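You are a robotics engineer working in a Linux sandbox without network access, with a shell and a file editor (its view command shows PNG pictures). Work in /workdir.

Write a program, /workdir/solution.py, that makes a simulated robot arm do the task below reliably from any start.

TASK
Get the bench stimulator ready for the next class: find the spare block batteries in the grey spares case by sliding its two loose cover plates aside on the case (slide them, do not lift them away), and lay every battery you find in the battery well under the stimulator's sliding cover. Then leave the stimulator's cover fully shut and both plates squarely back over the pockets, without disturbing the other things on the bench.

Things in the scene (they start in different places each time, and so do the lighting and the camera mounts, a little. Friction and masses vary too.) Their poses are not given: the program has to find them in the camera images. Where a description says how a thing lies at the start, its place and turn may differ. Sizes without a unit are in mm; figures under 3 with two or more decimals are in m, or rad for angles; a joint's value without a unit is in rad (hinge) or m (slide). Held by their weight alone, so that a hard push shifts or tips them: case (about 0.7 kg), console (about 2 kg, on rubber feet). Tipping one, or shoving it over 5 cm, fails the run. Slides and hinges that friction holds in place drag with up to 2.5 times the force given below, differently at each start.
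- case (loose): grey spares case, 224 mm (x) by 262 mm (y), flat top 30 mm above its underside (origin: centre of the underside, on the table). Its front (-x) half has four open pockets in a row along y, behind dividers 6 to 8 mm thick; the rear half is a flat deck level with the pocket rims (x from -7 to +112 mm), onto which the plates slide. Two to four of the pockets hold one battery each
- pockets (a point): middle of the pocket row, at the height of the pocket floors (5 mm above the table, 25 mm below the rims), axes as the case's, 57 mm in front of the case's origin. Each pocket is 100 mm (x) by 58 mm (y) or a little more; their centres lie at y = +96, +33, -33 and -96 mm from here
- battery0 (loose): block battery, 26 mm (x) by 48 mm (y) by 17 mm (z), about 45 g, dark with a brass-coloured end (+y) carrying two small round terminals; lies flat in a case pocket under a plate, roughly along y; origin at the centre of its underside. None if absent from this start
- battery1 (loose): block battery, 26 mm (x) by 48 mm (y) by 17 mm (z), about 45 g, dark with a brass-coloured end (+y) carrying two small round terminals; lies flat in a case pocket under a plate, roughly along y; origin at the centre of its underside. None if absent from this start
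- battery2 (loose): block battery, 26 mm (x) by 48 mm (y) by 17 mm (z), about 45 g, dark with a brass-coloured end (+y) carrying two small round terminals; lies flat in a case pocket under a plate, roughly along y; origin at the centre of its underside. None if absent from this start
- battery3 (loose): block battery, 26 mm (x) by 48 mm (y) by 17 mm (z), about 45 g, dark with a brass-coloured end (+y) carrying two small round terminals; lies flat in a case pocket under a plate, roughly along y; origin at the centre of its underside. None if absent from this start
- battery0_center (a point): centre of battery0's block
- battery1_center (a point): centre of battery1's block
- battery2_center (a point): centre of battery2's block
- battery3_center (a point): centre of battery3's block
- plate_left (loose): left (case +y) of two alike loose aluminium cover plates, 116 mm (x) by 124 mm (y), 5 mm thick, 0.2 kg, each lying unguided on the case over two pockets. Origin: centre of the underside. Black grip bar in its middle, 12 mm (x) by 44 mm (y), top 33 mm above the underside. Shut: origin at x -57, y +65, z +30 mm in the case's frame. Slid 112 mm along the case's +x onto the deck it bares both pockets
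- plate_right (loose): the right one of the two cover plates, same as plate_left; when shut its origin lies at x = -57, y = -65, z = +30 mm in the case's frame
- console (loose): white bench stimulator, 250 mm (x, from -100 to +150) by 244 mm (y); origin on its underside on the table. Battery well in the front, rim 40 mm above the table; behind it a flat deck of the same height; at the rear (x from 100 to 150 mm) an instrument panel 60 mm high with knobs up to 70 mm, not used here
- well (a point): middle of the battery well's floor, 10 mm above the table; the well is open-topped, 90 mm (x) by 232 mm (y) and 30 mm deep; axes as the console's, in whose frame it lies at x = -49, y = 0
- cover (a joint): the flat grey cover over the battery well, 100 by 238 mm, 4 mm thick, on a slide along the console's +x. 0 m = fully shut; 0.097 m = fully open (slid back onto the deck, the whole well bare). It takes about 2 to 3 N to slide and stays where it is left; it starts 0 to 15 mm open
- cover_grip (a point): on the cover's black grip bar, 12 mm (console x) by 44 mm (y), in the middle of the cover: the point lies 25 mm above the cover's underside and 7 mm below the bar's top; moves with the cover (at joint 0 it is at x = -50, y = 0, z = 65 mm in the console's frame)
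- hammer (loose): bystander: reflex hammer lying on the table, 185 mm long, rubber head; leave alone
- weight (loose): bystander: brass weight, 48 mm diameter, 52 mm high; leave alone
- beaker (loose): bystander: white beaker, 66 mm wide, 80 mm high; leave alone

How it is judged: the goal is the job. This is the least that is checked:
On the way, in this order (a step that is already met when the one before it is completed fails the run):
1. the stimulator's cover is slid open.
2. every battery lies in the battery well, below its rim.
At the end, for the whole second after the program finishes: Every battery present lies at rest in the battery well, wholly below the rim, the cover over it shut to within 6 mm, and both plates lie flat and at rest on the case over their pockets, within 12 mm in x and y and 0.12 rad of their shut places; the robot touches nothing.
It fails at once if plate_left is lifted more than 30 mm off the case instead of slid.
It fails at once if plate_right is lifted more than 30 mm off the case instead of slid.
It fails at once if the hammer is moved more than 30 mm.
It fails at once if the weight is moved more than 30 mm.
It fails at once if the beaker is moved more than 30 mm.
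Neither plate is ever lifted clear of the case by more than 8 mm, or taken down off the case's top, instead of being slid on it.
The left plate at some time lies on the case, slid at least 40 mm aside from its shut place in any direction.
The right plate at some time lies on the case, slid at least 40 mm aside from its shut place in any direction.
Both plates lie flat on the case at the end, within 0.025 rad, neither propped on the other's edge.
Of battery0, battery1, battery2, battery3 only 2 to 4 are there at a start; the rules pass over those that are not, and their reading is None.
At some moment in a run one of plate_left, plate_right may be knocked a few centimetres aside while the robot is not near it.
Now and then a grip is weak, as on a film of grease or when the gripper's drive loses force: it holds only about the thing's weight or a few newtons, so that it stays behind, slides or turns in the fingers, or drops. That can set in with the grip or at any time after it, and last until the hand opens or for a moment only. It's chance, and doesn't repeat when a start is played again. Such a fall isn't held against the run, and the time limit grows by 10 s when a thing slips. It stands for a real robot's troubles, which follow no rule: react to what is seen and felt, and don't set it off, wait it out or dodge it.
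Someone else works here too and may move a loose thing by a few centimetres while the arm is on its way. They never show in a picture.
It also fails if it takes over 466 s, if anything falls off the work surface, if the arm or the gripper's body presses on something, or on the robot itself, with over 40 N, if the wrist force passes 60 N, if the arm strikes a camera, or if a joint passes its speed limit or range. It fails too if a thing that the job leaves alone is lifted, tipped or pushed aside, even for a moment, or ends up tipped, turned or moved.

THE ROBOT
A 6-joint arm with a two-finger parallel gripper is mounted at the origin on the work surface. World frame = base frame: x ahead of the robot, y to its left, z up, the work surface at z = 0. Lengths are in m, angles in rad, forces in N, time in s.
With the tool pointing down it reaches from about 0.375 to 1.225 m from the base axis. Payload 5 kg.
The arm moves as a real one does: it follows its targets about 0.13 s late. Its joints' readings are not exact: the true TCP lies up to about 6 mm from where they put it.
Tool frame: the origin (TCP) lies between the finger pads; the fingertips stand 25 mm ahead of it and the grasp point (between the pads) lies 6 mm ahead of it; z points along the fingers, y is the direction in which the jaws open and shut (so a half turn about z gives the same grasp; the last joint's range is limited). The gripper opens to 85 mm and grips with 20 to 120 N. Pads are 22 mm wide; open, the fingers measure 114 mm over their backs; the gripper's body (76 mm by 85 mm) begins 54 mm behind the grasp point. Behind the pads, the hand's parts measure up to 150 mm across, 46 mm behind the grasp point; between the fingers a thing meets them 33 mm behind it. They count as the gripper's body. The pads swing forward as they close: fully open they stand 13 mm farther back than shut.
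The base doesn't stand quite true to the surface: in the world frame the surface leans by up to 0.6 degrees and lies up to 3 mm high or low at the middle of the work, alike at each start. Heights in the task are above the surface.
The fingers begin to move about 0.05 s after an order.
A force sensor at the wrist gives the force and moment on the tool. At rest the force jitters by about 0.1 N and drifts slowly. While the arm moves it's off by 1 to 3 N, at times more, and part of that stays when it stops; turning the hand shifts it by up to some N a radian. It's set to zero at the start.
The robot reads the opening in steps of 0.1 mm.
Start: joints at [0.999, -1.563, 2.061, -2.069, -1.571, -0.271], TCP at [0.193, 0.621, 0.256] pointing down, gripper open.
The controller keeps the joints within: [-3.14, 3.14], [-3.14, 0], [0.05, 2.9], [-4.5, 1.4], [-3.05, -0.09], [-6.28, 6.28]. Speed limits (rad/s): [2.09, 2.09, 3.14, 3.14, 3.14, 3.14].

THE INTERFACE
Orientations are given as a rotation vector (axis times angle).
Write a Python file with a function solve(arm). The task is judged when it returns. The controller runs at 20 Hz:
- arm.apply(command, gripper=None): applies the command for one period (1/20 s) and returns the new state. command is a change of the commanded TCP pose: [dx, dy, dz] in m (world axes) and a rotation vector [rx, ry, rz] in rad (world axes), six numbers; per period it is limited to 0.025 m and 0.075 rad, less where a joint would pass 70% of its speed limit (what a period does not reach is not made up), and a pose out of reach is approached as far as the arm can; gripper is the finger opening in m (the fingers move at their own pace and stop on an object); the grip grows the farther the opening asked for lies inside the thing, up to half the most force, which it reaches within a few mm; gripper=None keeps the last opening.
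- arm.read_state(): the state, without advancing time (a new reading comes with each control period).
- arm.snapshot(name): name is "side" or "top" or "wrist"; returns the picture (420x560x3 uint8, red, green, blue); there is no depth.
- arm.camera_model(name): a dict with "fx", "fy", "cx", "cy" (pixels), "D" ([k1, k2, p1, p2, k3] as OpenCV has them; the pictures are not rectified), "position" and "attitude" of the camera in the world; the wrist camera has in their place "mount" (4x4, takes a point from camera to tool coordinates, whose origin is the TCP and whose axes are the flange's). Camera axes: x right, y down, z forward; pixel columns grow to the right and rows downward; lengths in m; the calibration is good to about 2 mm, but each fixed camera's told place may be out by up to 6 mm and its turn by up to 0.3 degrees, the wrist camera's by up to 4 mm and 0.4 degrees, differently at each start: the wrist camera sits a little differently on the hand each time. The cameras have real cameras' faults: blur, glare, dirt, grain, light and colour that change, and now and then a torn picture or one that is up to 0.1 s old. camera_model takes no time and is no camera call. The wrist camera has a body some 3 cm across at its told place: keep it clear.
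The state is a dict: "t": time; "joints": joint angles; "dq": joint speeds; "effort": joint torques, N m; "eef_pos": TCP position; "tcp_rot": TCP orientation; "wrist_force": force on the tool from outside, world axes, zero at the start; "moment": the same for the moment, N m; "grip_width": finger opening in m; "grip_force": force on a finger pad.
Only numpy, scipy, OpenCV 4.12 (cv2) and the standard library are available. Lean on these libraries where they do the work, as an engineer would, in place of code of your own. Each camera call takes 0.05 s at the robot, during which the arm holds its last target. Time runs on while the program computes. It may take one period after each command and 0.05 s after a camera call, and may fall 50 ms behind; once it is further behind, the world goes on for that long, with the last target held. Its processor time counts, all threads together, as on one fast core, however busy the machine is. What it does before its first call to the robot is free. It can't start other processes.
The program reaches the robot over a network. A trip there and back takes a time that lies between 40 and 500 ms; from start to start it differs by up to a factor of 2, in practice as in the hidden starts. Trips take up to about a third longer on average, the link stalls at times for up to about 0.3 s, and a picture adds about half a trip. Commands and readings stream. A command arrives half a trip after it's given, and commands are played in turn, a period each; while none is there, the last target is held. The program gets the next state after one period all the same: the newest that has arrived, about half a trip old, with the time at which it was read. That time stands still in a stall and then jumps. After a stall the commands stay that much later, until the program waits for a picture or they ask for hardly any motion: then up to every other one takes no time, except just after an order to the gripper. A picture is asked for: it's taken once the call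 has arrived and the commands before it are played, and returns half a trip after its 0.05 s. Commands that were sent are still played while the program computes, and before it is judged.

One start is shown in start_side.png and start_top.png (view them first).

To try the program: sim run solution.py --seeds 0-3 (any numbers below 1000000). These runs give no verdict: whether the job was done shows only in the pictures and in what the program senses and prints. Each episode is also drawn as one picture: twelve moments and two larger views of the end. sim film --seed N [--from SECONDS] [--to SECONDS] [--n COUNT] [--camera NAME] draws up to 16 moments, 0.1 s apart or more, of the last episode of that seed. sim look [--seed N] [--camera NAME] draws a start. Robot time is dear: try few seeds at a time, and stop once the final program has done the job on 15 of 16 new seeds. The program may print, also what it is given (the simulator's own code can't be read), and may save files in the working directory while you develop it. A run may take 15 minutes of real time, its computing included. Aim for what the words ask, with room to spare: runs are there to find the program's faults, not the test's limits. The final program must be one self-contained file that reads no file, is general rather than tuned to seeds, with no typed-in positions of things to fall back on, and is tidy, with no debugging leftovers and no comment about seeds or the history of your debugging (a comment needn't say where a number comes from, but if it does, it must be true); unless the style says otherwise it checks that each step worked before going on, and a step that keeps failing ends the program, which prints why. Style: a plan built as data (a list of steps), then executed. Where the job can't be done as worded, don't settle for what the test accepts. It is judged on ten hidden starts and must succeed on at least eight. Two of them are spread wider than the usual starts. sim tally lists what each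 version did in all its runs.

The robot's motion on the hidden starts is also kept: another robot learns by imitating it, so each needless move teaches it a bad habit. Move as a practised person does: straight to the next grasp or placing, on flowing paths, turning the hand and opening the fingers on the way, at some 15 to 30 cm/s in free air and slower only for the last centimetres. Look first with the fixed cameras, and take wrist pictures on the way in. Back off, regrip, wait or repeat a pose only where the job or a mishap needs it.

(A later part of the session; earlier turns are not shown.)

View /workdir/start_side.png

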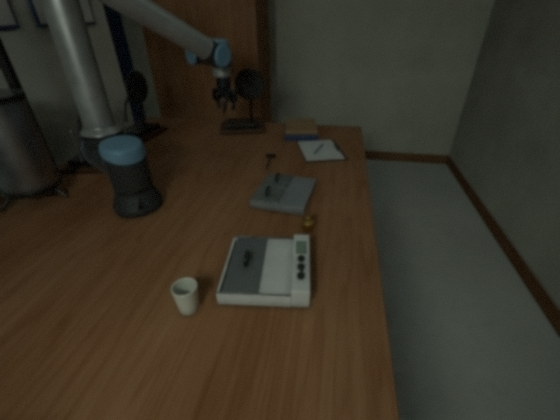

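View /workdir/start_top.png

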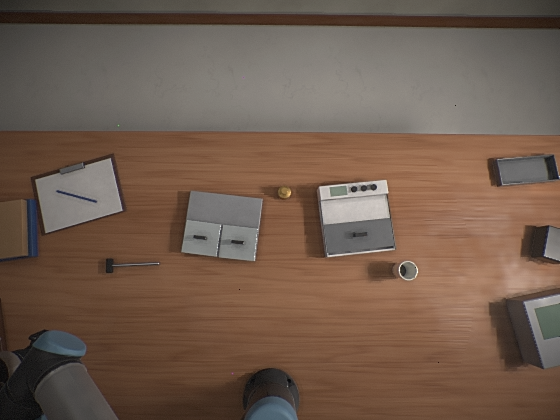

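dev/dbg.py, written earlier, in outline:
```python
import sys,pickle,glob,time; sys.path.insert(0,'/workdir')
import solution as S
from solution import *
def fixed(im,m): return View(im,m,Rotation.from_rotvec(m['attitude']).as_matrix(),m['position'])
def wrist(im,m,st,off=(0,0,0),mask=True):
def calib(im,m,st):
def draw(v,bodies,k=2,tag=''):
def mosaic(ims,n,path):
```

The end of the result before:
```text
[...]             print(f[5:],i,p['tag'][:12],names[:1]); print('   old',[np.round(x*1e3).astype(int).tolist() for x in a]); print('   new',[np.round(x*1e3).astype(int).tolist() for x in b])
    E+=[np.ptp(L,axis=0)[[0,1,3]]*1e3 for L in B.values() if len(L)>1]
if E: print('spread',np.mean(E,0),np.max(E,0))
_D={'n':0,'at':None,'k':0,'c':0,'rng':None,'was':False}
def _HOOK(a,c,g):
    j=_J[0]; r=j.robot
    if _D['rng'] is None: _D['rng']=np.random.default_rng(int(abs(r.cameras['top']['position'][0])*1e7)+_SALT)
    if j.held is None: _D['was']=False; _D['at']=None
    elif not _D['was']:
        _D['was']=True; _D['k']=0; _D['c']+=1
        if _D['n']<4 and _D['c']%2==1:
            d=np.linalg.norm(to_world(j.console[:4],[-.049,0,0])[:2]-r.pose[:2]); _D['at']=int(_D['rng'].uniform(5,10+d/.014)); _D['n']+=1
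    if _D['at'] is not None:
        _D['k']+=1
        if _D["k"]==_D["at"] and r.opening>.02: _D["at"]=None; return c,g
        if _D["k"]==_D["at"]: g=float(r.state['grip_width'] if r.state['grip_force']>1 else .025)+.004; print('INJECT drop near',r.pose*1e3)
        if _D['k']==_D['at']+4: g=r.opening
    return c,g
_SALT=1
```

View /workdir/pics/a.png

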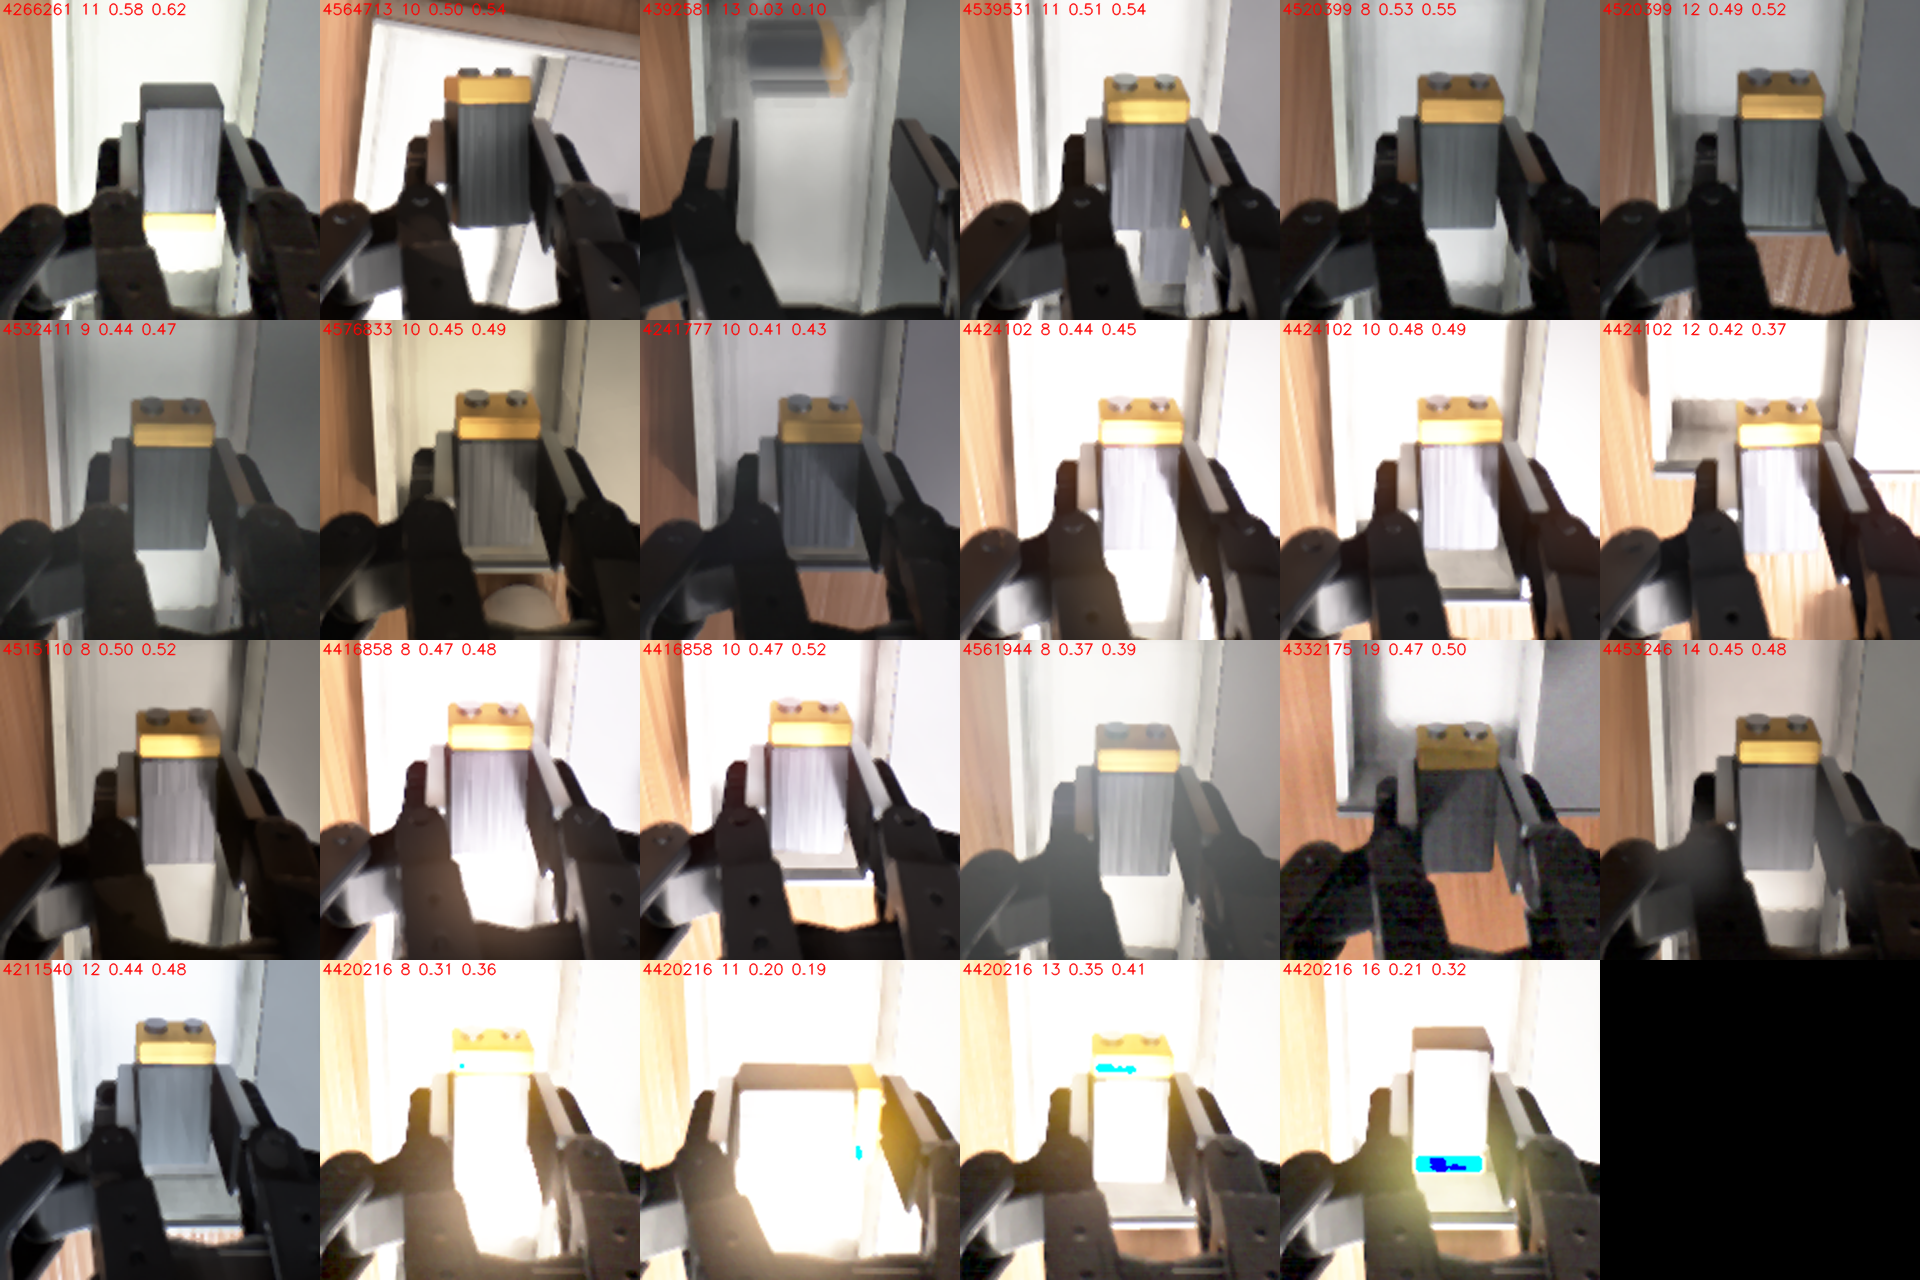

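```bash
cd /workdir && cat > dev/t34.py <<'E'
import sys,os; sys.path.insert(0,'/workdir/dev')
from dbg import *
for f in sorted(glob.glob('/workdir/data/r_*.pkl')+glob.glob('/workdir/data/old/r_*.pkl'),key=os.path.getmtime):
    try: R=load(f)
    except Exception: continue
    for i,p in enumerate(R['pics']):
        names=[n for n,_ in p.get('fits',[])]
        if 'fallen_battery' not in names or 'fit_case' in names or 'fit_console' in names or 'off' not in p: continue
        v=wrist(p['im'],R['ms']['wrist'],p['st'],p['off']); scene=case_bodies(p['case'])+console_bodies(p['console'])
        for n,res in p['fits']:
            if n=='fallen_battery' and res[0] is not None and len(res)==3 and len(res[0])==6 and res[1]*res[2]>.17:
                c=battery_corners(res[0])
                print(f[-12:-4],i,'merit %.2f'%(res[1]*res[2]),'in view %.2f unblocked %.2f'%(v.sees(c,[]).mean(),v.sees(c,scene).mean()),'d %.0f'%(np.linalg.norm(res[0][:2]-v.hand[:2]-[0,.03])*1e3),res[0]*1e3)
E
python3 dev/t34.py
```

```text
_4266261 9 merit 0.28 in view 0.75 unblocked 0.75 d 145 [  394.4   -83.8    13.9 -2748.2    -0.      0. ]
_4266261 10 merit 0.33 in view 1.00 unblocked 1.00 d 12 [  394.3   -81.6    13.9 -2748.6    -0.      0. ]
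_4266261 13 merit 0.49 in view 1.00 unblocked 1.00 d 71 [ 434.7  -48.8   14.  -234.6   -0.     0. ]
_4266261 13 merit 0.21 in view 1.00 unblocked 0.25 d 205 [  599.6  -212.6    18.5 -3227.2    -0.   1570.8]
_4266261 14 merit 0.25 in view 1.00 unblocked 1.00 d 12 [ 435.1  -49.2   14.  -250.7    0.     0. ]
_4564713 8 merit 0.22 in view 1.00 unblocked 0.88 d 113 [  532.8   102.2    54.9 -3152.4  -536.3    -2.9]
_4564713 9 merit 0.39 in view 1.00 unblocked 0.88 d 11 [  537.9   102.7    24.2 -3145.1    -0.   1570.7]
_4564713 9 merit 0.18 in view 1.00 unblocked 1.00 d 45 [  570.9    88.6    48.3 -3225.4   412.4   -60.5]
_4564713 10 merit 0.27 in view 1.00 unblocked 1.00 d 6 [  532.    108.5    44.6 -3137.8     0.      0. ]
_4564713 10 merit 0.19 in view 0.25 unblocked 0.25 d 288 [ 761.9  -65.4   17.5  176.5   -0.  1570.8]
_4564713 12 merit 0.23 in view 1.00 unblocked 0.75 d 109 [  541.8   110.1    45.8 -3130.6   511.3   -97.2]
_4564713 13 merit 0.34 in view 1.00 unblocked 0.88 d 18 [  538.1   101.9    24.1 -3160.6     0.   1570.8]
_4564713 14 merit 0.35 in view 1.00 unblocked 1.00 d 10 [  537.9   102.1    24.2 -3154.8    -0.   1570.7]
_4564713 15 merit 0.34 in view 1.00 unblocked 1.00 d 10 [  537.9   102.3    24.2 -3156.3    -0.   1570.7]
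_4564713 16 merit 0.35 in view 1.00 unblocked 1.00 d 10 [  537.9   102.2    24.2 -3156.6    -0.   1570.6]
_4564713 17 merit 0.35 in view 1.00 unblocked 1.00 d 10 [  537.9   102.1    24.2 -3156.8    -0.   1570.7]
_4564713 18 merit 0.34 in view 1.00 unblocked 1.00 d 10 [  537.8   102.2    24.2 -3155.9    -0.   1570.6]
_4564713 19 merit 0.35 in view 1.00 unblocked 1.00 d 10 [  537.9   102.2    24.2 -3156.6    -0.   1570.7]
_4564713 20 merit 0.34 in view 1.00 unblocked 1.00 d 10 [  537.9   102.3    24.2 -3156.6    -0.   1570.7]
_4564713 21 merit 0.35 in view 1.00 unblocked 1.00 d 10 [  537.9   102.2    24.2 -3156.4    -0.   1570.6]
_4564713 22 merit 0.35 in view 1.00 unblocked 1.00 d 10 [  537.9   102.2    24.2 -3155.7    -0.   1570.6]
_4564713 23 merit 0.35 in view 1.00 unblocked 1.00 d 10 [  537.9   102.2    24.2 -3156.6    -0.   1570.7]
_4300323 8 merit 0.35 in view 1.00 unblocked 1.00 d 10 [ 562.8 -332.2   17.6  259.9   -0.     0. ]
_4300323 9 merit 0.32 in view 1.00 unblocked 0.75 d 13 [ 562.8 -333.9   28.3  211.8 -647.9  -83.6]
_4300323 11 merit 0.40 in view 1.00 unblocked 1.00 d 11 [410.3 335.1  25.9 134.1   0.    0. ]
_4300323 11 merit 0.23 in view 0.88 unblocked 0.12 d 237 [  650.    359.7    14.3 -1444.9     0.      0. ]
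_4300323 13 merit 0.39 in view 1.00 unblocked 0.75 d 33 [441.9 329.5  25.9 236.1  -0.    0. ]
_4300323 13 merit 0.19 in view 0.38 unblocked 0.38 d 589 [  21.1 -126.4   18.8 -760.7    0.  1570.8]
_4300323 20 merit 0.22 in view 1.00 unblocked 1.00 d 21 [ 419.6  178.1   30.3  577.4   -0.  1570.9]
_4300323 21 merit 0.25 in view 1.00 unblocked 1.00 d 16 [ 420.7  179.2   30.3  550.3    0.  1570.7]
_4300323 23 merit 0.48 in view 1.00 unblocked 1.00 d 11 [ 424.8  219.1   30.2  146.2    0.  1570.6]
_4300323 25 merit 0.46 in view 1.00 unblocked 1.00 d 22 [ 424.4  219.1   30.3  126.3    0.  1570.7]
_4564713 8 merit 0.49 in view 1.00 unblocked 0.75 d 82 [ 549.7   83.7   32.2 1457.4 -619.9    6.7]
_4564713 9 merit 0.46 in view 1.00 unblocked 0.75 d 34 [ 549.5   81.3   34.2 1455.8 -639.6  -43.3]
_4564713 11 merit 0.54 in view 1.00 unblocked 1.00 d 10 [ 504.4 -238.3   21.9   82.4   -0.     0. ]
_4564713 13 merit 0.58 in view 1.00 unblocked 1.00 d 24 [ 525.4 -251.5   21.5 -115.9   -0.    -0. ]
_4392581 9 merit 0.59 in view 1.00 unblocked 0.50 d 77 [ 574.2  345.    31.2 -134.     0.  1570.8]
_4392581 10 merit 0.58 in view 1.00 unblocked 0.50 d 31 [ 574.3  344.5   31.2 -147.1    0.  1570.8]
_4392581 12 merit 0.50 in view 1.00 unblocked 1.00 d 11 [  547.1   447.6    31.1 -1685.7    -0.   1570.7]
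_4539531 9 merit 0.48 in view 1.00 unblocked 1.00 d 102 [ 504.3   34.    25.  -186.7    0.     0. ]
_4508236 8 merit 0.50 in view 1.00 unblocked 0.88 d 48 [ 542.4 -264.5   21.4  157.1   -0.1 1570.7]
_4508236 12 merit 0.28 in view 1.00 unblocked 1.00 d 6 [ 559.  -385.7   21.5  305.5   -0.  1570.7]
_4508236 12 merit 0.18 in view 0.62 unblocked 0.62 d 175 [  480.7  -544.4    18.  -1477.7    -0.   1570.8]
_4270849 8 merit 0.50 in view 1.00 unblocked 1.00 d 10 [ 453.8  297.9   21.4 -161.8   -0.     0. ]
_4305771 8 merit 0.40 in view 1.00 unblocked 1.00 d 14 [ 425.5 -316.3   18.   -52.1   -0.    -0. ]
_4305771 16 merit 0.52 in view 1.00 unblocked 0.50 d 11 [ 453.6 -316.5   18.   -66.1    0.     0. ]
_4556312 12 merit 0.51 in view 1.00 unblocked 1.00 d 18 [ 473.8 -233.9   22.4 -203.6   -0.1   -0. ]
_4556312 16 merit 0.46 in view 1.00 unblocked 0.75 d 38 [565.  370.5  22.9  96.4  -0.   -0. ]
_4332175 13 merit 0.47 in view 1.00 unblocked 1.00 d 126 [ 520.    22.4   18.6  -18.6   -0.  1570.8]
_4332175 14 merit 0.37 in view 1.00 unblocked 1.00 d 33 [ 520.9   21.2   18.6  -36.2   -0.  1570.8]
_4332175 17 merit 0.47 in view 1.00 unblocked 1.00 d 102 [470.9  -5.2  14.2 142.7   0.   -0. ]
_4332175 18 merit 0.35 in view 1.00 unblocked 1.00 d 10 [471.5  -4.9  14.2 165.1   0.    0. ]
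_4453246 23 merit 0.36 in view 1.00 unblocked 0.75 d 54 [ 486.1   30.8   18.7 1270.4    0.  1570.8]
_4453246 24 merit 0.43 in view 1.00 unblocked 0.75 d 27 [ 486.9   33.1   18.7 1276.2   -0.  1570.7]
_4314111 19 merit 0.27 in view 1.00 unblocked 1.00 d 21 [495.8  66.6  15.3  32.9   0.   -0. ]
_4314111 20 merit 0.25 in view 1.00 unblocked 1.00 d 9 [496.2  67.9  15.2 -17.9   0.    0. ]
_4314111 21 merit 0.30 in view 1.00 unblocked 1.00 d 11 [496.3  67.6  15.2 -12.4   0.    0. ]
_4314111 22 merit 0.27 in view 1.00 unblocked 1.00 d 10 [496.4  67.9  15.3 -32.8   0.    0. ]
_4314111 29 merit 0.36 in view 1.00 unblocked 1.00 d 57 [467.7 -39.   15.  126.4   0.   -0. ]
_4314111 30 merit 0.30 in view 1.00 unblocked 1.00 d 11 [467.8 -39.1  15.   71.1   0.   -0. ]
_4420216 10 merit 0.31 in view 1.00 unblocked 1.00 d 13 [ 472.4 -191.4   22.8  -96.1   -0.1    0. ]
_4420216 10 merit 0.26 in view 0.88 unblocked 0.12 d 234 [  701.3  -186.3    14.7 -1583.4    -0.      0.1]
_4420216 15 merit 0.35 in view 1.00 unblocked 0.50 d 35 [ 468.9 -255.5   21.9  -51.1   -0.    -0.1]
```

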